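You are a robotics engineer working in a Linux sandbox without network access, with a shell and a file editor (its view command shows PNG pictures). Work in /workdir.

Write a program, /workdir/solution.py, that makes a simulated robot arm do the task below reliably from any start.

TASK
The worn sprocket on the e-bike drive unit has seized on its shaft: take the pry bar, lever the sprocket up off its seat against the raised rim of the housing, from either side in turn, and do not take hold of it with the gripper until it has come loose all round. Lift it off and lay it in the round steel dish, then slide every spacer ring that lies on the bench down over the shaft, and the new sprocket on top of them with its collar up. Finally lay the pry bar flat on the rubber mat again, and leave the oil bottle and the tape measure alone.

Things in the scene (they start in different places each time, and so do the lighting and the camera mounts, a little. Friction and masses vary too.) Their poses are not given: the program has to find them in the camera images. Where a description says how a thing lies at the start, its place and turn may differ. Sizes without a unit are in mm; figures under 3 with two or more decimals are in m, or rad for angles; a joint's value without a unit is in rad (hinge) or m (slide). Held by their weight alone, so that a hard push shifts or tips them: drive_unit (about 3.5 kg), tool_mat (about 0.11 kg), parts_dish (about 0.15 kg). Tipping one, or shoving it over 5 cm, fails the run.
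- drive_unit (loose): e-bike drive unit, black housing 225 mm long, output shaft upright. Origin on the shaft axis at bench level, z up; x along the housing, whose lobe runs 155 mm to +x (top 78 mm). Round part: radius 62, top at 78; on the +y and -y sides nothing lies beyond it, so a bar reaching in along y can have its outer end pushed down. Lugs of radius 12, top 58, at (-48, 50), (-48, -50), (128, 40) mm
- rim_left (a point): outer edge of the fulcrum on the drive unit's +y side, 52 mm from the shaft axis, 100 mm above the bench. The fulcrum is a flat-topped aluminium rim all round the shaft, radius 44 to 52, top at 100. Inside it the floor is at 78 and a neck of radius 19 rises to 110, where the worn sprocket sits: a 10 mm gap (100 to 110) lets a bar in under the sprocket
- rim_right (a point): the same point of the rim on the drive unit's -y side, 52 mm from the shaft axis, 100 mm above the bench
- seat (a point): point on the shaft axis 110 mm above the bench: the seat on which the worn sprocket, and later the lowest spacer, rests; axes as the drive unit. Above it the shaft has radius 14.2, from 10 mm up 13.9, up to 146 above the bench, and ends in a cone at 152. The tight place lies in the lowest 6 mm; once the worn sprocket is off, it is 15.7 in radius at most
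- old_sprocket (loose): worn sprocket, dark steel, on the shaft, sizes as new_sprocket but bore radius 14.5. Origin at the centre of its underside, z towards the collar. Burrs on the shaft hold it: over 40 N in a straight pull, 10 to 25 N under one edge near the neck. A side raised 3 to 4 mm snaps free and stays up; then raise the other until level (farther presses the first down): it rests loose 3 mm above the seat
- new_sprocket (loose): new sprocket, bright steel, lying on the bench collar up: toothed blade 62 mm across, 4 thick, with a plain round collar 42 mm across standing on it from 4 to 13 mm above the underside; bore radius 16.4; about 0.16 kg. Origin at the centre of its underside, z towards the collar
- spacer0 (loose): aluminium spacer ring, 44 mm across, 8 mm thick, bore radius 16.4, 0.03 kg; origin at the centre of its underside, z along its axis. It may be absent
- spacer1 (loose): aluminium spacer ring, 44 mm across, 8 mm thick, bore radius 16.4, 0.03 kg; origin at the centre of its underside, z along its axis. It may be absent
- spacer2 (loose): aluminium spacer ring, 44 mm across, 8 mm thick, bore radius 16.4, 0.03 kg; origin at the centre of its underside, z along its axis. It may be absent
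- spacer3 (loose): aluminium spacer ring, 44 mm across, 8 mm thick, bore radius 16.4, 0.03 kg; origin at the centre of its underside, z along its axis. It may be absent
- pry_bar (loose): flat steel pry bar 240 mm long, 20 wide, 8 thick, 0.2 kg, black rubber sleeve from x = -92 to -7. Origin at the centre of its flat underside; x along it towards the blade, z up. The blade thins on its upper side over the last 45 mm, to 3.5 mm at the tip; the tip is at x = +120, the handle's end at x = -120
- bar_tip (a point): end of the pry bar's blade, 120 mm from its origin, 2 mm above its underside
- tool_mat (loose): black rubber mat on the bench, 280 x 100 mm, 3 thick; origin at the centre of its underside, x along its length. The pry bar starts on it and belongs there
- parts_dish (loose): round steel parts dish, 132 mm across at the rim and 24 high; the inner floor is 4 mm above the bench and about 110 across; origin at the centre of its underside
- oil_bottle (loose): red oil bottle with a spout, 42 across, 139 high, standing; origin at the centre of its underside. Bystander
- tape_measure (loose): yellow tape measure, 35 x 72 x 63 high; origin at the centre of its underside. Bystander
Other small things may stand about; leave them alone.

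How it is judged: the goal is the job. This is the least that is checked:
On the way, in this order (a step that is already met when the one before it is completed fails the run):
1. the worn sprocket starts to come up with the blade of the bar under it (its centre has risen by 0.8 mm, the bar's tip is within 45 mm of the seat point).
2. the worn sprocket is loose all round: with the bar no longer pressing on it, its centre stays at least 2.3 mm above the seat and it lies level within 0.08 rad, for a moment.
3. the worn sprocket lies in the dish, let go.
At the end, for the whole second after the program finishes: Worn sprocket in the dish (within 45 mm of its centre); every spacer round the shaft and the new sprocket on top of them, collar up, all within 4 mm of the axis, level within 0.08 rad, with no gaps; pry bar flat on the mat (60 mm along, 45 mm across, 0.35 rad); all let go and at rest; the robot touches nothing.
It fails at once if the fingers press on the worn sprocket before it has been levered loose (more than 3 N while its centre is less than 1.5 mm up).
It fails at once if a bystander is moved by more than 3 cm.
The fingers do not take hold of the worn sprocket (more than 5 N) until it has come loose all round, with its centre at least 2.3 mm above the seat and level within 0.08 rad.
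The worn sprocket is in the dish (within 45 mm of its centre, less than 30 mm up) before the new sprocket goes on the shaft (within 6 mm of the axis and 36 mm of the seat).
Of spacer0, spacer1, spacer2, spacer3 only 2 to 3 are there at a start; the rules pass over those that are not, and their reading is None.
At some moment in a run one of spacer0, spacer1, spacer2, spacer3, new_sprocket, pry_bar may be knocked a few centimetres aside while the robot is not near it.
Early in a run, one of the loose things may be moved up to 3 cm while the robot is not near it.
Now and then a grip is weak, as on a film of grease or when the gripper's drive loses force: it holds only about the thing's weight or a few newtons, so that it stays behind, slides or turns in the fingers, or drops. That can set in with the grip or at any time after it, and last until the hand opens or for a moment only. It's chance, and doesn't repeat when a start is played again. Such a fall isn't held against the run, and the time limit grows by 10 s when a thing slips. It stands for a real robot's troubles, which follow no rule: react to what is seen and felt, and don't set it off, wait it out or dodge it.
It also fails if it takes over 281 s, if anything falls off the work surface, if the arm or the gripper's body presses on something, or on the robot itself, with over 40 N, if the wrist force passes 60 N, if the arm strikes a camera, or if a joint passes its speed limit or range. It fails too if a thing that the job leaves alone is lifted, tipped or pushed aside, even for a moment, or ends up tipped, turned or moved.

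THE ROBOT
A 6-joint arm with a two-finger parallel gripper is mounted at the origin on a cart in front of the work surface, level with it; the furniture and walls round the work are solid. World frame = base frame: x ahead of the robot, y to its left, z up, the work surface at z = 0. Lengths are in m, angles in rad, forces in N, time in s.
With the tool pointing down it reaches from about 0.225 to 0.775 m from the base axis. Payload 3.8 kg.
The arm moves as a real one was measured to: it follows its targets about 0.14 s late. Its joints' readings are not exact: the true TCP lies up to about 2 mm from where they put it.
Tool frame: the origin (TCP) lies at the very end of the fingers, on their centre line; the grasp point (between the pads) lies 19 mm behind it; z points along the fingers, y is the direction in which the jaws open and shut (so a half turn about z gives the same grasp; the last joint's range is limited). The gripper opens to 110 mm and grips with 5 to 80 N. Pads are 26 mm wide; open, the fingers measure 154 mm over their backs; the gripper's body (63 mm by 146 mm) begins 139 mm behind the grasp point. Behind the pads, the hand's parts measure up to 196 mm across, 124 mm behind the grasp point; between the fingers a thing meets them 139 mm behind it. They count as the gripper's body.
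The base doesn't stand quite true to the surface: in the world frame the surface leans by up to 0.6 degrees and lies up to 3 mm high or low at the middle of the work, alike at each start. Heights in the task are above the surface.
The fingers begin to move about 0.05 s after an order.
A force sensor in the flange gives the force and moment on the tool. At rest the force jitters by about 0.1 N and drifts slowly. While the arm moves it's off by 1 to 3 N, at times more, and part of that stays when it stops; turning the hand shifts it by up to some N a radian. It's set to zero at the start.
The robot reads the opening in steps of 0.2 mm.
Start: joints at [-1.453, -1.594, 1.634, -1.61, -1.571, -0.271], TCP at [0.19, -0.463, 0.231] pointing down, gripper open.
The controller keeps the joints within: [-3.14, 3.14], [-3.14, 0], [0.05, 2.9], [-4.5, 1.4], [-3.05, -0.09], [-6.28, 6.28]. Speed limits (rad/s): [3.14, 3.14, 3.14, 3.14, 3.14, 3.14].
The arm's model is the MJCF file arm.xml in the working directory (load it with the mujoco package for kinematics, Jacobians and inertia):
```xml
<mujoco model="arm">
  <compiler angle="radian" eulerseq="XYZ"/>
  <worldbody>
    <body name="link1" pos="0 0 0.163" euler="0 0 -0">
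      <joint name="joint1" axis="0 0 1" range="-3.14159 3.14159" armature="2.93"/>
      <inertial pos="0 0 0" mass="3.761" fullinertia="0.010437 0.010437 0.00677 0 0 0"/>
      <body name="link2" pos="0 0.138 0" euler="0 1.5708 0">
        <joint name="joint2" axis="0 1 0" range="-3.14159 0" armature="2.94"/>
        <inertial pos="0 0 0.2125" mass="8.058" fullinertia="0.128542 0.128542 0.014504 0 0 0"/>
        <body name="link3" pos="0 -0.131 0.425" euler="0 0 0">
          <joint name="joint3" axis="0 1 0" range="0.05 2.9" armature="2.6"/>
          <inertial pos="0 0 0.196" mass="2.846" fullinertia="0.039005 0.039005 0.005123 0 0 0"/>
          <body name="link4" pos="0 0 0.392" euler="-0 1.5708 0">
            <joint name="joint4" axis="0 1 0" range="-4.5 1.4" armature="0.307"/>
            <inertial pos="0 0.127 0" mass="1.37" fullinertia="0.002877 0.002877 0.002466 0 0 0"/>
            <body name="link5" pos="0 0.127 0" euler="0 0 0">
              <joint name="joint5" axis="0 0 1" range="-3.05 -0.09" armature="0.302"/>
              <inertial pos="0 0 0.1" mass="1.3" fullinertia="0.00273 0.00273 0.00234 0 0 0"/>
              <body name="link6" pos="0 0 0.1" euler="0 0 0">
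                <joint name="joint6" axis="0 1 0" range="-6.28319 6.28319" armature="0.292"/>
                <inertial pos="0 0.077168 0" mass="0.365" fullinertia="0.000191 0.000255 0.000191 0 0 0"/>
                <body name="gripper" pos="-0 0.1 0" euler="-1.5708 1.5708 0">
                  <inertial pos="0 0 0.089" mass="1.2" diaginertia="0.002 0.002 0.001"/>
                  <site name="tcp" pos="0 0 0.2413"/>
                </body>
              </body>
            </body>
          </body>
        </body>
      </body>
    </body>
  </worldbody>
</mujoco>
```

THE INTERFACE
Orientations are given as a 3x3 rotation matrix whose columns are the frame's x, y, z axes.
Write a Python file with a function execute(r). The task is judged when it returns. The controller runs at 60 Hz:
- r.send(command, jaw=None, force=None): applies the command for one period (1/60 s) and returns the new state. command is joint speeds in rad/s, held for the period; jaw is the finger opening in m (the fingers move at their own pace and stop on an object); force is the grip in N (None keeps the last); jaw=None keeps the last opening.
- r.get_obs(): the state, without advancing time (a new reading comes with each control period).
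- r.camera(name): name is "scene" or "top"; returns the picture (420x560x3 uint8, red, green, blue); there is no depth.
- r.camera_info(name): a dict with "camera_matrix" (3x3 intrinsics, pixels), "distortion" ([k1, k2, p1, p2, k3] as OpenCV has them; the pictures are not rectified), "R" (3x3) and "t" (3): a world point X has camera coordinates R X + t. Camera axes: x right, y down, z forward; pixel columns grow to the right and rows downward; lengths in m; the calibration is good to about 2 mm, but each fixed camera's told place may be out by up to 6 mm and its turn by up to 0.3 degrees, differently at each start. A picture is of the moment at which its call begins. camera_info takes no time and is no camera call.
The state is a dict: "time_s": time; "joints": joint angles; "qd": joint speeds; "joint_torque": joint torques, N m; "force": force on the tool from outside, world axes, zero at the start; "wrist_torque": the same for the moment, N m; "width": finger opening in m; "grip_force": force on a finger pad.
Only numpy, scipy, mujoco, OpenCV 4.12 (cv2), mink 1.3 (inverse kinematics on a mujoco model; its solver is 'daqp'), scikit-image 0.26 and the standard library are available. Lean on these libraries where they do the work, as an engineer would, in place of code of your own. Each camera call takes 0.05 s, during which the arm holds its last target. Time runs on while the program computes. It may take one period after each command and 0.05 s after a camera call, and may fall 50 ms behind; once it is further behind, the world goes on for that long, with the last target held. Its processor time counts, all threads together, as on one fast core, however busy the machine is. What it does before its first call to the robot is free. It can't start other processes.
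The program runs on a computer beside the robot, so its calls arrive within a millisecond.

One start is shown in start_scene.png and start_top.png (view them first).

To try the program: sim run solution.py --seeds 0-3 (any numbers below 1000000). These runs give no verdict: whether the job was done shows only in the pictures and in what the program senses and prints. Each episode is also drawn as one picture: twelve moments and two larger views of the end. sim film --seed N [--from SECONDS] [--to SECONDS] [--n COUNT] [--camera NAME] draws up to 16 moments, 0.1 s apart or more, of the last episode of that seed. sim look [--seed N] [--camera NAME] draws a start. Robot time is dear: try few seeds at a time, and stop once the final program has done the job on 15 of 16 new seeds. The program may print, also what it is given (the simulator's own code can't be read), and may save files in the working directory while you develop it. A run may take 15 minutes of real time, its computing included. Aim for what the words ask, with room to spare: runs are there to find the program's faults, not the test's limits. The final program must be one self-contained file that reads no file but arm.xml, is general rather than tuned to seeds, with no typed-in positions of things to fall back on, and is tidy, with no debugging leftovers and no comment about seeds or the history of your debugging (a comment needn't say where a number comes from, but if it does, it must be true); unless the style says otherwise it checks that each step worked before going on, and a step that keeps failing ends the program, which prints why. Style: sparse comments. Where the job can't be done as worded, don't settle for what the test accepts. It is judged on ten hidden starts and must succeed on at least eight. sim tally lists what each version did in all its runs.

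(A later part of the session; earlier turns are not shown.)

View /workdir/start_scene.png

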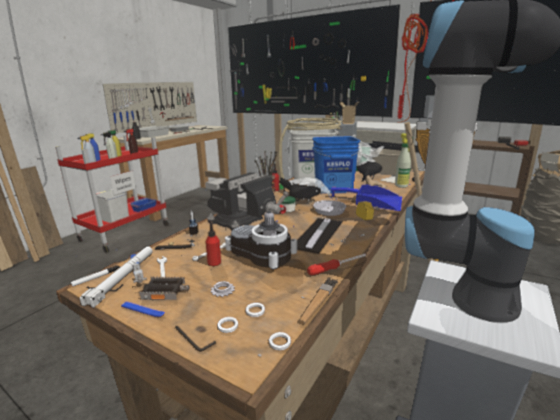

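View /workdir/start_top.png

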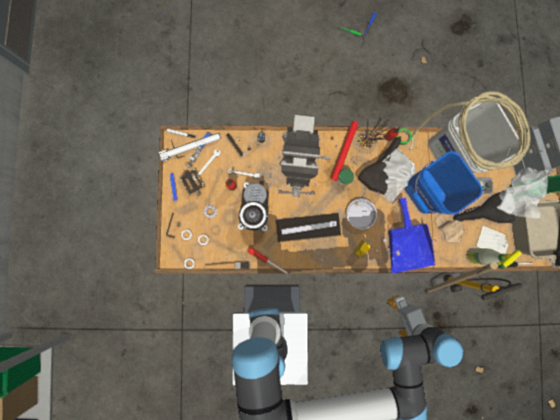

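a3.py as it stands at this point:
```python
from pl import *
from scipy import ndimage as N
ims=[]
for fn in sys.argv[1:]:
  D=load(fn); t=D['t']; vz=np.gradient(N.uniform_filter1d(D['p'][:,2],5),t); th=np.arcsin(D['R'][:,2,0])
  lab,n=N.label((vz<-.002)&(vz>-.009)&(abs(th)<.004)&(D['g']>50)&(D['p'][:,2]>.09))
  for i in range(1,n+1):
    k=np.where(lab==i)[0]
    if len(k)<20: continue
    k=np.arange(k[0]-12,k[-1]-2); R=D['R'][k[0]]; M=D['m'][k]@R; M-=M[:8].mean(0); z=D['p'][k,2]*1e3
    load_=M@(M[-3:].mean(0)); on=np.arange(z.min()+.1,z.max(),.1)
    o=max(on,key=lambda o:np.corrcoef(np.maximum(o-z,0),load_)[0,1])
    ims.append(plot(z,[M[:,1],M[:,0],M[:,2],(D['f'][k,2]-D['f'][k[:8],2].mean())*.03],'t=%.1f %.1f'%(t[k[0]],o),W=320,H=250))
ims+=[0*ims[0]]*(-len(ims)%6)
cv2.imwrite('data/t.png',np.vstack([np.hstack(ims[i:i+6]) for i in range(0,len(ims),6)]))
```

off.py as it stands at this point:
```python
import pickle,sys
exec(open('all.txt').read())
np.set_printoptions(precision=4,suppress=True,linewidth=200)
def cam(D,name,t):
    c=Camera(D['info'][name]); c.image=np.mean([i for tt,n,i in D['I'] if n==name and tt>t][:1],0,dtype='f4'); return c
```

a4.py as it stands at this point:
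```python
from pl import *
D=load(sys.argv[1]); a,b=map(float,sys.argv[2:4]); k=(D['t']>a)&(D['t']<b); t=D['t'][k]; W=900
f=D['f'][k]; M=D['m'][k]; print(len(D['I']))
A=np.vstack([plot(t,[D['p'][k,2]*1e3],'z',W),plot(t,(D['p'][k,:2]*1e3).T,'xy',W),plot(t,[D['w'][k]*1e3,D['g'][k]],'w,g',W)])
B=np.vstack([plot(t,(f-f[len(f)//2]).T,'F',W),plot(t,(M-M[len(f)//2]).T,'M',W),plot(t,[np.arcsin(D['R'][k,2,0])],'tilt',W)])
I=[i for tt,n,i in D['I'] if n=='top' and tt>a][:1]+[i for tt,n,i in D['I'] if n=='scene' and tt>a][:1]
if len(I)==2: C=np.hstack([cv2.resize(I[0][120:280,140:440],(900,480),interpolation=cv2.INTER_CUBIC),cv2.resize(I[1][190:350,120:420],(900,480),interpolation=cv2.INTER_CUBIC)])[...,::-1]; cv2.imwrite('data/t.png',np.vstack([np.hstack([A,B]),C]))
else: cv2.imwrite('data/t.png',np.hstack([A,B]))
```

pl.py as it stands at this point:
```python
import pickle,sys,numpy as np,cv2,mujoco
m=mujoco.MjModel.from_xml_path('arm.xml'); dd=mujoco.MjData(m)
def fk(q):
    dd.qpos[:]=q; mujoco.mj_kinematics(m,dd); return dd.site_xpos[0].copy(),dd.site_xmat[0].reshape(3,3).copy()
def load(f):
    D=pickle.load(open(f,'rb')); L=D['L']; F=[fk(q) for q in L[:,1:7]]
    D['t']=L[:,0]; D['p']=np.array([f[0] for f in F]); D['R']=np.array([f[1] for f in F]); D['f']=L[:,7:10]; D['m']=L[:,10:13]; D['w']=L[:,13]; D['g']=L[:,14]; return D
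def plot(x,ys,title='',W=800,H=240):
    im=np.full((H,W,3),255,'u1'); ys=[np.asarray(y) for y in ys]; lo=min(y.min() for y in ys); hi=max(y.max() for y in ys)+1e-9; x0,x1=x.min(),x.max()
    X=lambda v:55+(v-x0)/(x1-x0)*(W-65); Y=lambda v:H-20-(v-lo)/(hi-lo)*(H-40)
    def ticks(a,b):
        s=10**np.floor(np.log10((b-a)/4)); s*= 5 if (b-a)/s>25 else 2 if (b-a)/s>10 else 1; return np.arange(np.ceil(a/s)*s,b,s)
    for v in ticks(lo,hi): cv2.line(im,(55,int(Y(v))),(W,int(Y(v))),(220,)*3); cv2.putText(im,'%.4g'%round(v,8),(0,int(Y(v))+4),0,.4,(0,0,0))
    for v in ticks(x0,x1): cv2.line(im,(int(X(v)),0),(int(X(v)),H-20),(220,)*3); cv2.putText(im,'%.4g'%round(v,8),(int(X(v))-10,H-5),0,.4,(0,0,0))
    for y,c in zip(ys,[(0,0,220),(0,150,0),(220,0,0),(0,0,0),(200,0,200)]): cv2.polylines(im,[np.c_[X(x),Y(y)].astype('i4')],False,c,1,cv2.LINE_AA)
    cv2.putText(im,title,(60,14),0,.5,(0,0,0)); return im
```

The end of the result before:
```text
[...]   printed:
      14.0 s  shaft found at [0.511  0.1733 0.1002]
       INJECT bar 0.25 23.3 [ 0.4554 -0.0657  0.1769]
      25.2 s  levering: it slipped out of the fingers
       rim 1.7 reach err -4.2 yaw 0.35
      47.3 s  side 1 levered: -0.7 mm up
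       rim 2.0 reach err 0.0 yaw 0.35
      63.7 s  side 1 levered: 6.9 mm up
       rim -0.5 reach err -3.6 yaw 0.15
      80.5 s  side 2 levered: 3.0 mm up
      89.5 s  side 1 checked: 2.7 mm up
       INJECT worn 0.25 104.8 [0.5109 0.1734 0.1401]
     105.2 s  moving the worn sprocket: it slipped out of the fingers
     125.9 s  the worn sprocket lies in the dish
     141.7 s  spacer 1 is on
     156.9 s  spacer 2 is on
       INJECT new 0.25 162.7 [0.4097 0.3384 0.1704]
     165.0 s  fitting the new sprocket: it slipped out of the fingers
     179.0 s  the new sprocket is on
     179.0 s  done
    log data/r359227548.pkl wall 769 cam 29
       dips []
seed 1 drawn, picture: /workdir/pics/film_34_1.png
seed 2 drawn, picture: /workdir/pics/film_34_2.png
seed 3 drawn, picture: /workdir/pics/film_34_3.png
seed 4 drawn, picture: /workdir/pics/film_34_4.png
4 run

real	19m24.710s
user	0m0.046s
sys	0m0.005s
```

```bash
cd /workdir; sed -i 's/(abs(th)<.004)&(D\[.g.\]>50)&(D\[.p.\]\[:,2\]>.09)/(abs(th)<.004)\&(D["g"]>3)\&(D["w"]<.024)\&(D["p"][:,2]>.09)\&(D["p"][:,2]<.15)/' a3.py; python a3.py data/r733038385.pkl; cat > a7.py <<'E'
from off import *
rows=[]
for a in sys.argv[1:]:
    f,*ts=a.split(','); D=pickle.load(open('data/r%s.pkl'%f,'rb'))
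    for t in ts:
        c=cam(D,'top',float(t)); s=cam(D,'scene',float(t))
        rows.append(np.hstack([cv2.resize(c.image[170:280,200:380],(495,303),interpolation=cv2.INTER_CUBIC),cv2.resize(s.image[190:300,210:370],(440,303),interpolation=cv2.INTER_CUBIC)]))
rows+=[0*rows[0]]*(len(rows)%2)
cv2.imwrite('data/u.png',np.vstack([np.hstack(rows[i:i+2]) for i in range(0,len(rows),2)]).clip(0,255).astype('u1')[...,::-1])
E
python a7.py 77190725,31,39,60,92 9962971492,40,50,70 359227548,24
```

View /workdir/data/t.png

View /workdir/data/u.png

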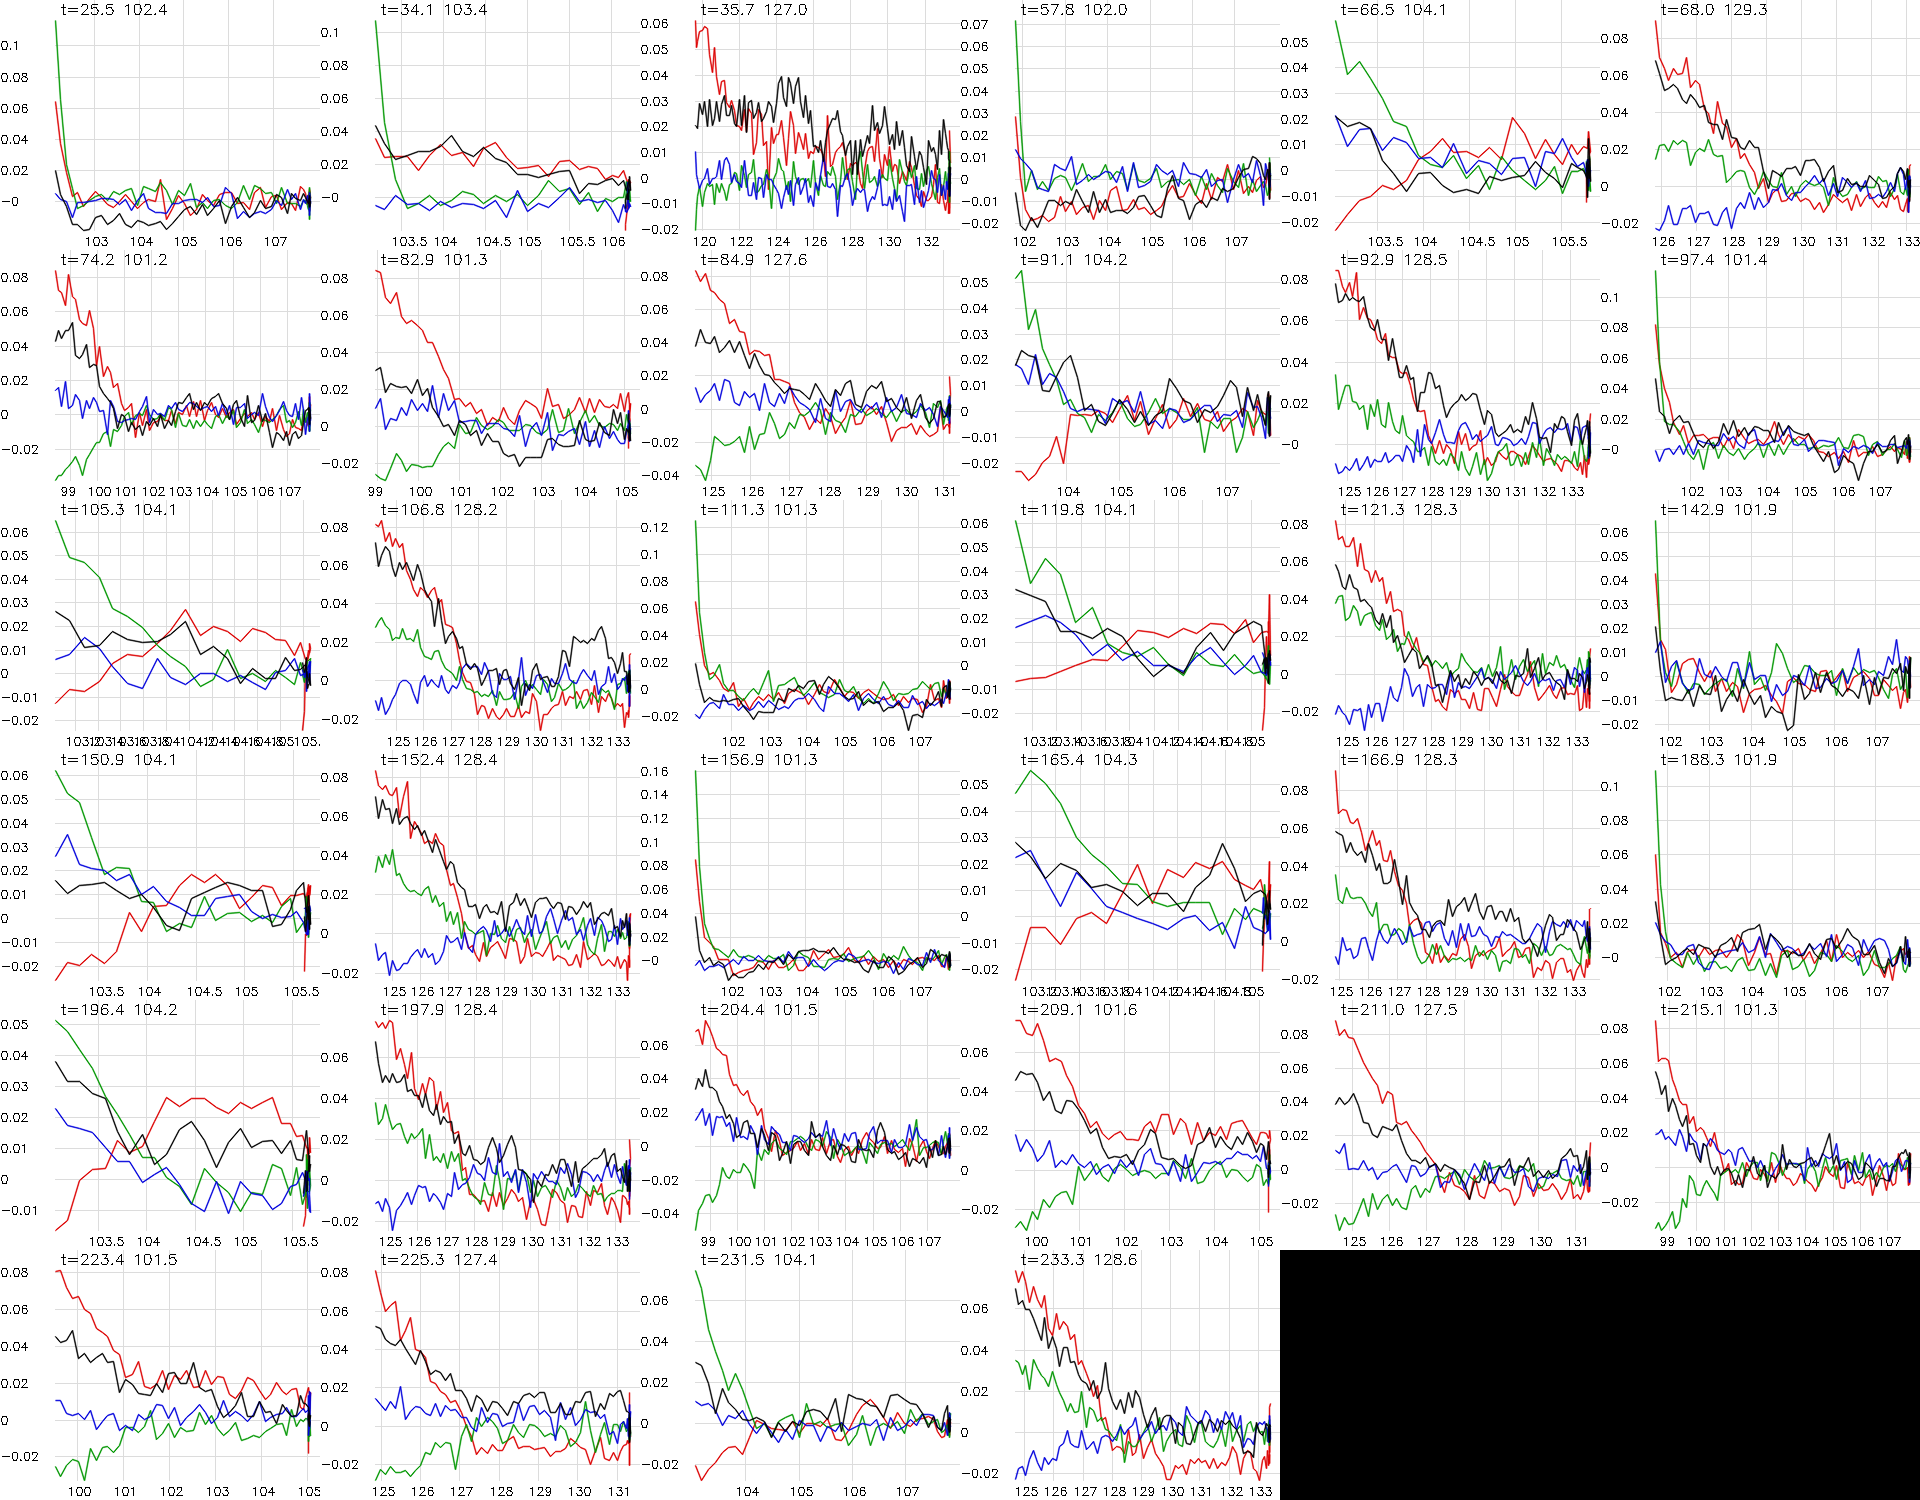

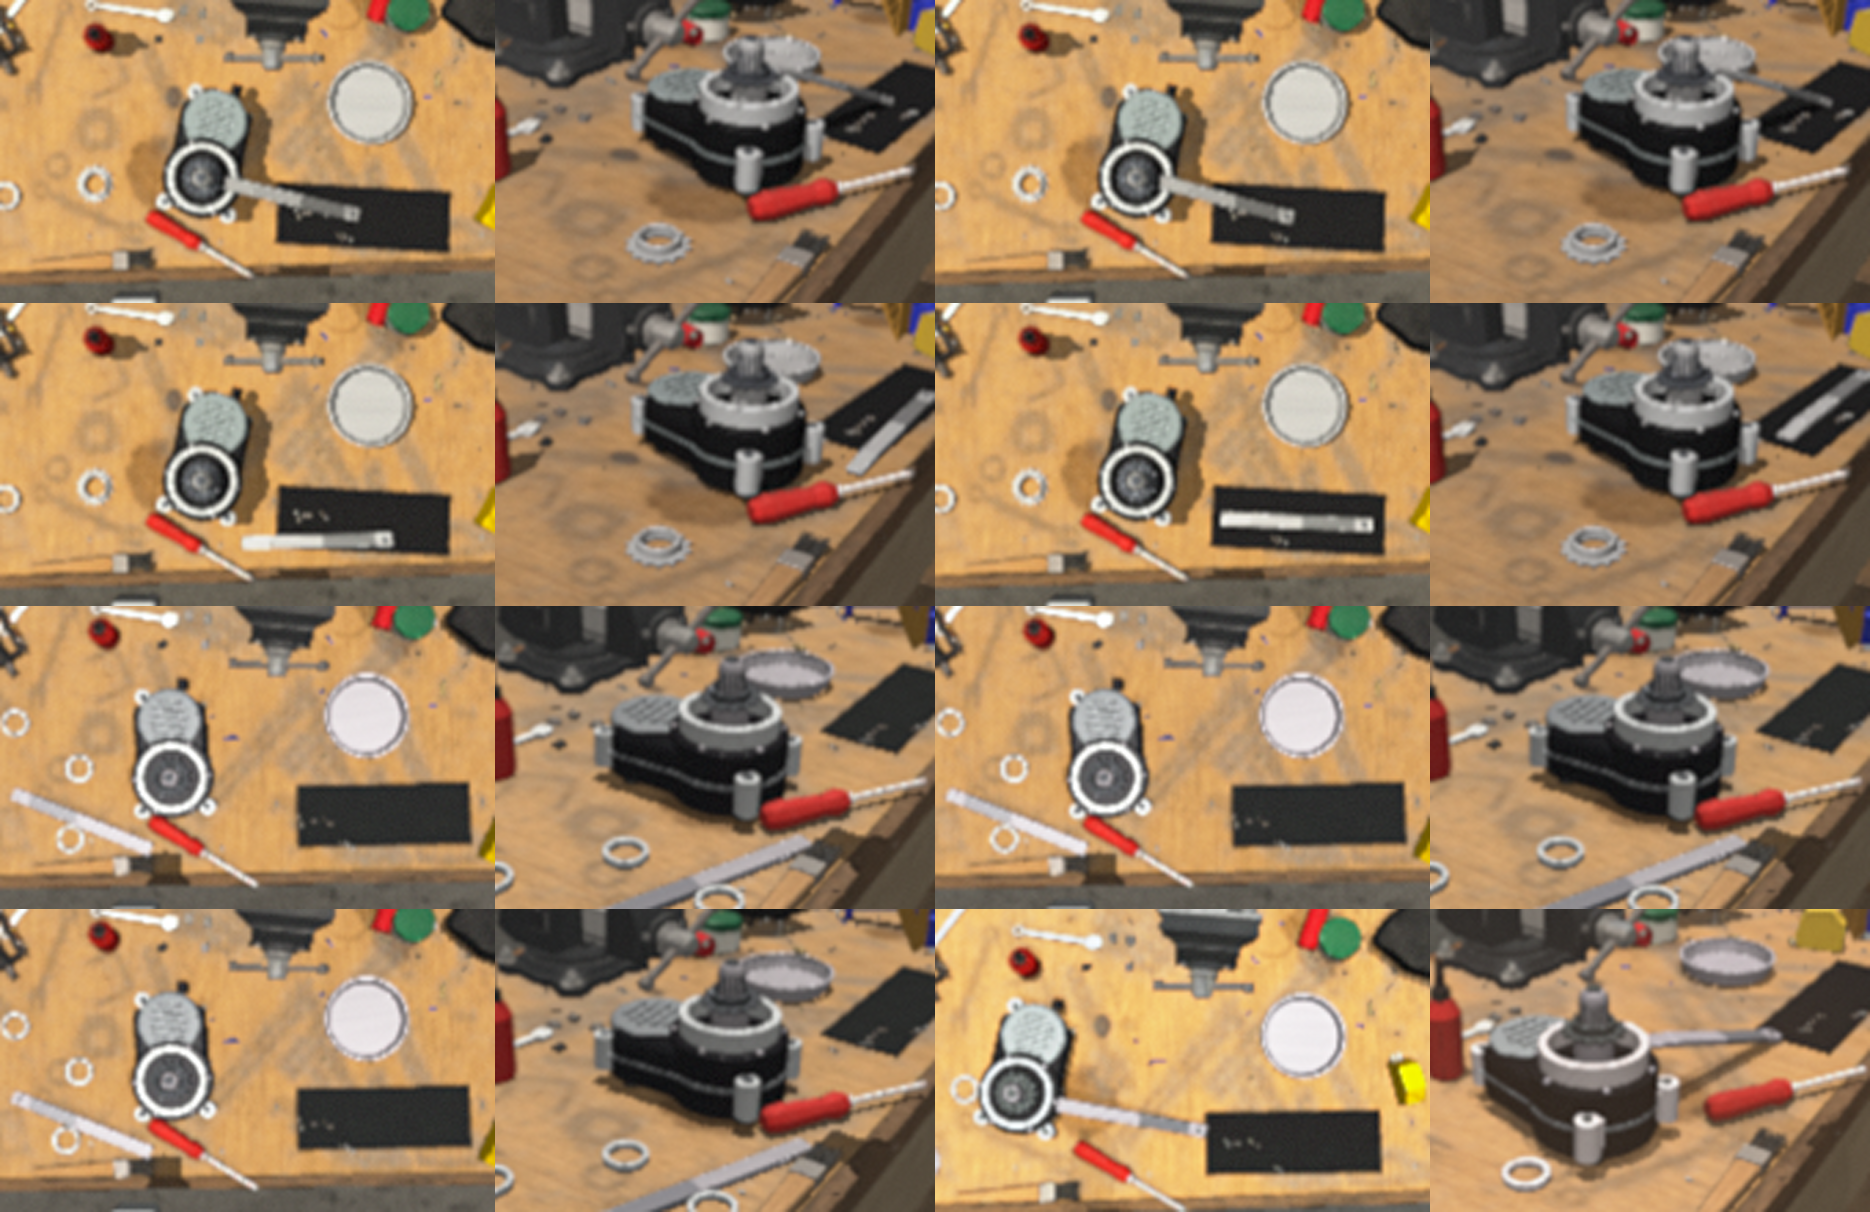

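```bash
cd /workdir; cat > a8.py <<'E'
from off import *
import time
for f,t in (('9962971492',40),('77190725',31),('77190725',39),('77190725',60),('359227548',24)):
    D=pickle.load(open(f'data/r{f}.pkl','rb')); first=cam(D,'top',-1).image; c=cam(D,'top',t); s=cam(D,'scene',t); m=find_mat(c,0)
    t0=time.process_time(); b=find_bar(c,.003,first,m); print(f,t,b); print('     ',find_propped_bar(c,s,b),time.process_time()-t0)
E
python a8.py; python a4.py data/r77190725.pkl 36 56; cp data/t.png data/u.png;  python a4.py data/r77190725.pkl 70 86
```

View /workdir/data/u.png

View /workdir/data/t.png

```text
9962971492 40 Bar(centre=array([0.4258, 0.1985, 0.011 ]), yaw=np.float64(4.318095768935056), pitch=np.float64(0.0), score=np.float64(0.9046152291907578))
      Bar(centre=array([0.4267, 0.2013, 0.0075]), yaw=np.float64(-1.966487660029944), pitch=np.float64(-9.80110643949289e-05), score=np.float64(0.8358680087642381)) 0.669251469
77190725 31 Bar(centre=array([ 0.451 , -0.1329,  0.011 ]), yaw=np.float64(7.591504867311498), pitch=np.float64(0.0), score=np.float64(0.7534551723344103))
      Bar(centre=array([ 0.4526, -0.1288,  0.0695]), yaw=np.float64(1.30819060272507), pitch=np.float64(-0.1606246546762916), score=np.float64(0.5284552417661393)) 0.6577106479999997
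77190725 39 Bar(centre=array([ 0.4398, -0.1585,  0.011 ]), yaw=np.float64(1.2462482160480077), pitch=np.float64(0.0), score=np.float64(0.7034493366306744))
      Bar(centre=array([ 0.4408, -0.1539,  0.0646]), yaw=np.float64(1.2188955692725023), pitch=np.float64(-0.13020486996435873), score=np.float64(0.5131223704078479)) 0.6737690110000001
77190725 60 Bar(centre=array([ 0.387 , -0.1734,  0.011 ]), yaw=np.float64(1.5578334187227212), pitch=np.float64(0.0), score=np.float64(0.9338849581525103))
      Bar(centre=array([ 0.3894, -0.169 ,  0.0444]), yaw=np.float64(1.5571307964554877), pitch=np.float64(-0.04136921298402878), score=np.float64(0.7077578872303731)) 0.4709340629999996
359227548 24 Bar(centre=array([0.4632, 0.0124, 0.011 ]), yaw=np.float64(1.3568890881303686), pitch=np.float64(0.0), score=np.float64(0.8756687664771095))
      Bar(centre=array([0.4643, 0.0102, 0.0546]), yaw=np.float64(1.3399135913597162), pitch=np.float64(0.29804344602481003), score=np.float64(0.7884384178585432)) 0.3964879140000006
16
16
```

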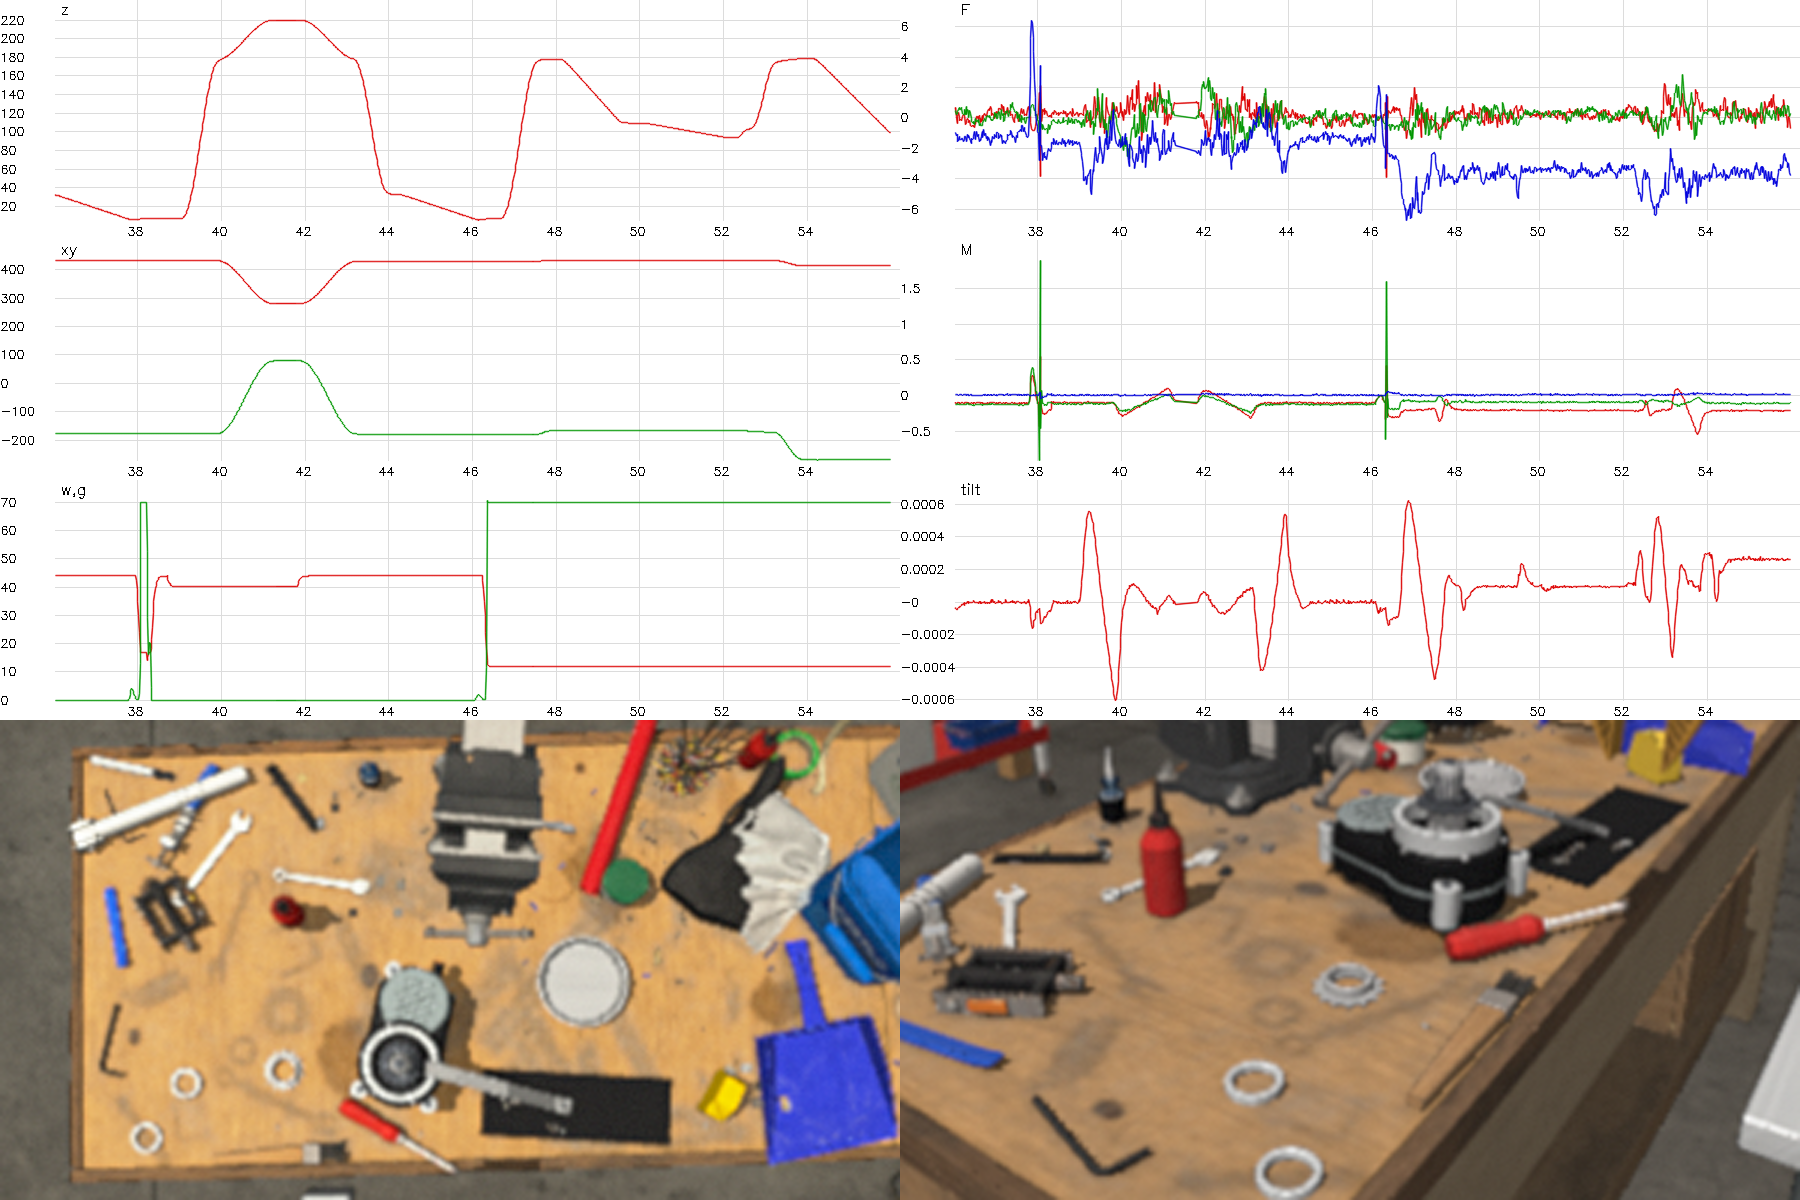

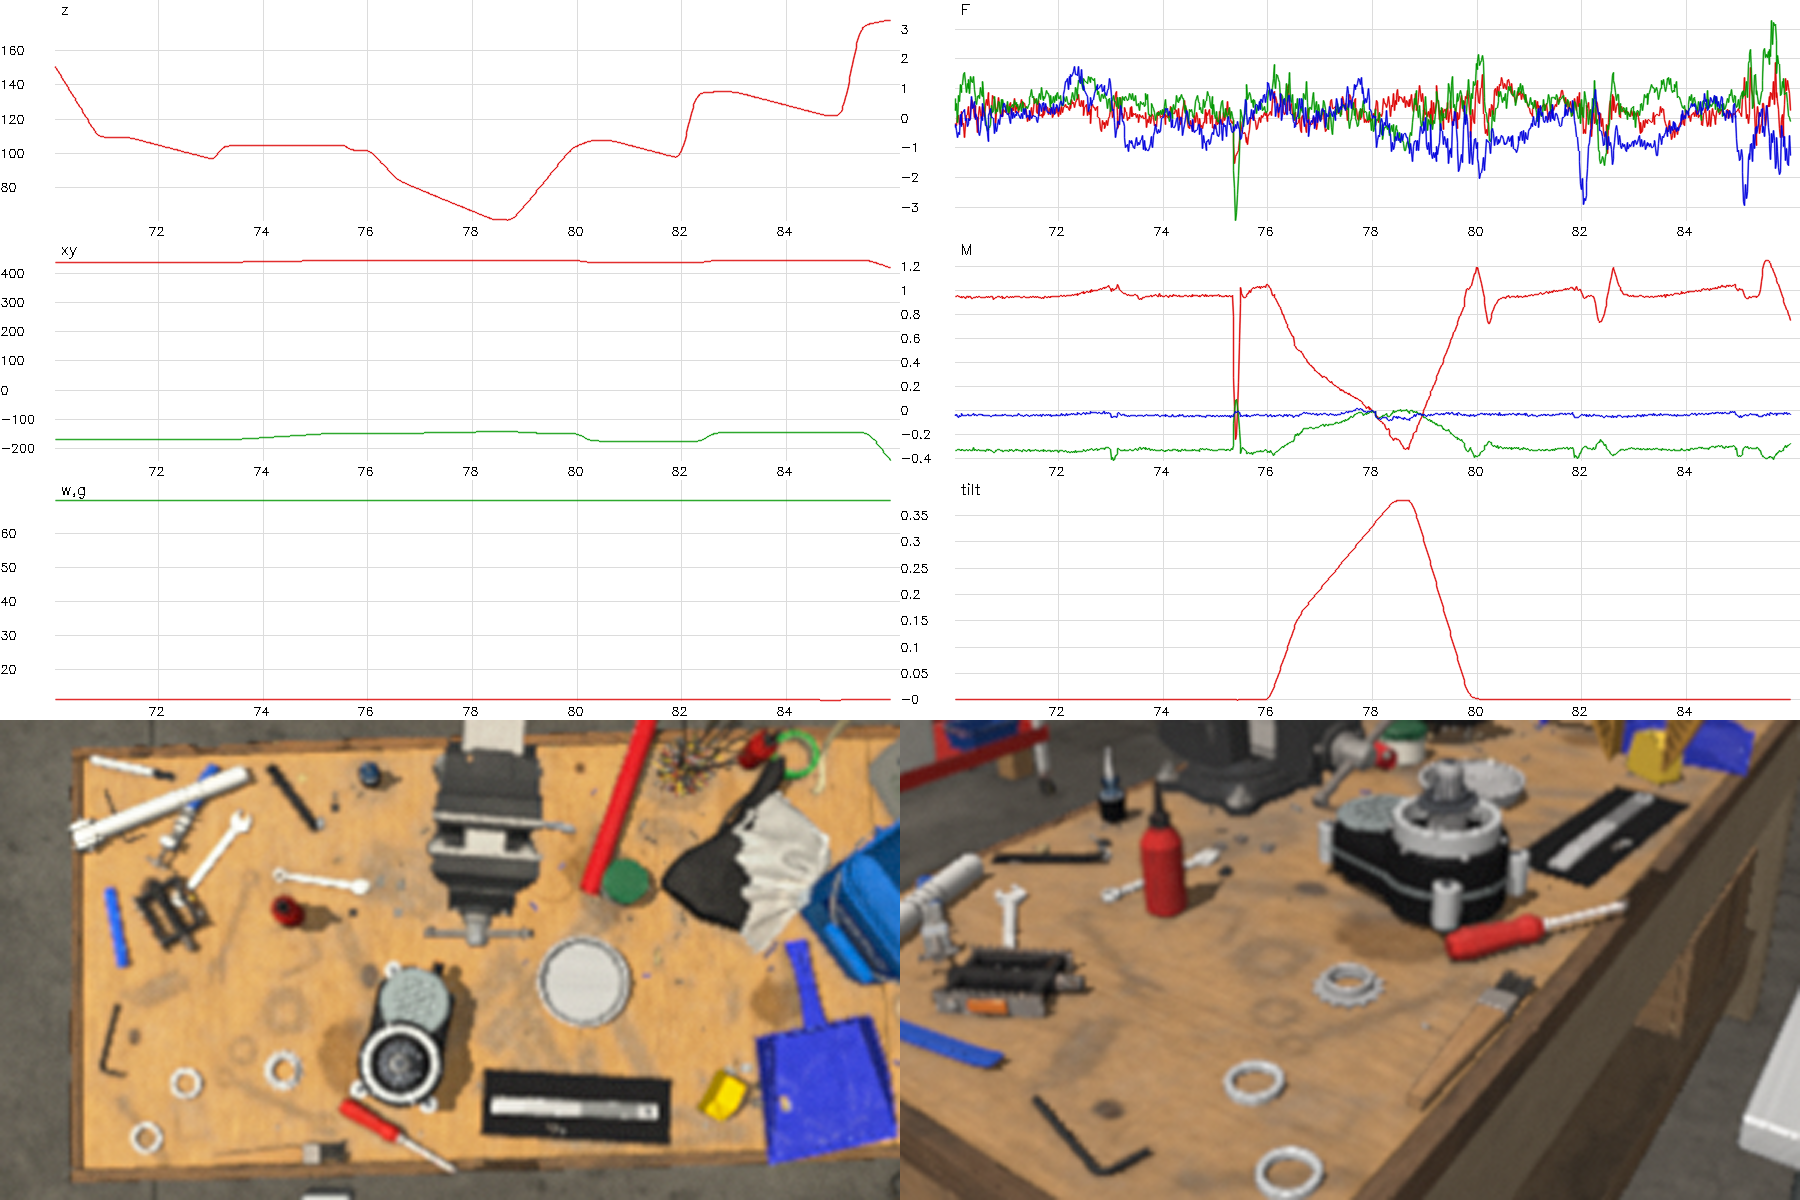

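```bash
cd /workdir; python - <<'E'
from pl import *
np.set_printoptions(precision=1,suppress=True,linewidth=200)
D=load('data/r77190725.pkl')
k=np.where((D['t']>62)&(D['t']<70)&(D['p'][:,2]<.012))[0]
for i in k[::3]: print(round(D['t'][i],2),D['p'][i]*1e3,round(D['w'][i]*1e3,1),round(D['g'][i],1))
for f in ('8383805024','8449294579','8368609271','8363774016','359227548','733038385'):
    D=load(f'data/r{f}.pkl')
    print(f,[ (F,np.unique((D['w'][abs(D['g']-F)<.5]*1e3).round(1))) for F in (70,40,25)])
E
```

```text
66.72 [ 383.1 -193.3   11.9] 44.1 0.0
66.77 [ 383.1 -193.3   11.2] 44.1 0.0
66.82 [ 383.1 -193.3   10.4] 44.1 0.0
66.87 [ 383.1 -193.3    9.7] 44.1 0.0
66.92 [ 383.1 -193.3    8.9] 44.1 0.0
66.97 [ 383.1 -193.3    8.2] 44.1 0.0
67.02 [ 383.1 -193.3    7.4] 44.1 0.0
67.07 [ 383.1 -193.3    6.7] 44.1 0.0
67.12 [ 383.1 -193.3    5.9] 44.1 0.5
67.17 [ 383.1 -193.3    5.3] 44.1 1.4
67.22 [ 383.1 -193.3    5.4] 44.1 1.1
67.27 [ 383.1 -193.3    5.9] 44.1 0.5
67.32 [ 383.2 -193.3    6.2] 34.9 0.2
67.37 [ 383.1 -193.3    6.4] 18.1 12.2
67.42 [ 383.1 -193.3    6.4] 11.7 70.0
67.47 [ 383.  -193.3    6.5] 11.3 70.0
67.52 [ 383.  -193.3    6.5] 11.3 70.0
67.57 [ 383.  -193.2    6.5] 11.3 70.0
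67.62 [ 383.  -193.2    6.5] 11.3 70.0
67.67 [ 383.  -193.2    6.5] 11.3 70.0
67.72 [ 382.9 -193.1    6.8] 11.3 70.0
67.77 [ 382.8 -193.     8.4] 11.3 70.0
8383805024 [(70, array([10.2, 10.4, 10.6, 14.3, 16.6])), (40, array([38.3, 38.6])), (25, array([41.1]))]
8449294579 [(70, array([16.4, 16.6])), (40, array([38.3, 38.6])), (25, array([40.9, 41.1]))]
8368609271 [(70, array([16.6])), (40, array([38.3, 38.6])), (25, array([40.9, 41.1]))]
8363774016 [(70, array([16.4, 16.6])), (40, array([38.3])), (25, array([40.9, 41.1]))]
359227548 [(70, array([16.2, 16.6])), (40, array([35.1, 35.4, 38.3])), (25, array([40.9]))]
733038385 [(70, array([16.4, 16.6])), (40, array([38.3])), (25, array([40.9, 41.1]))]
```

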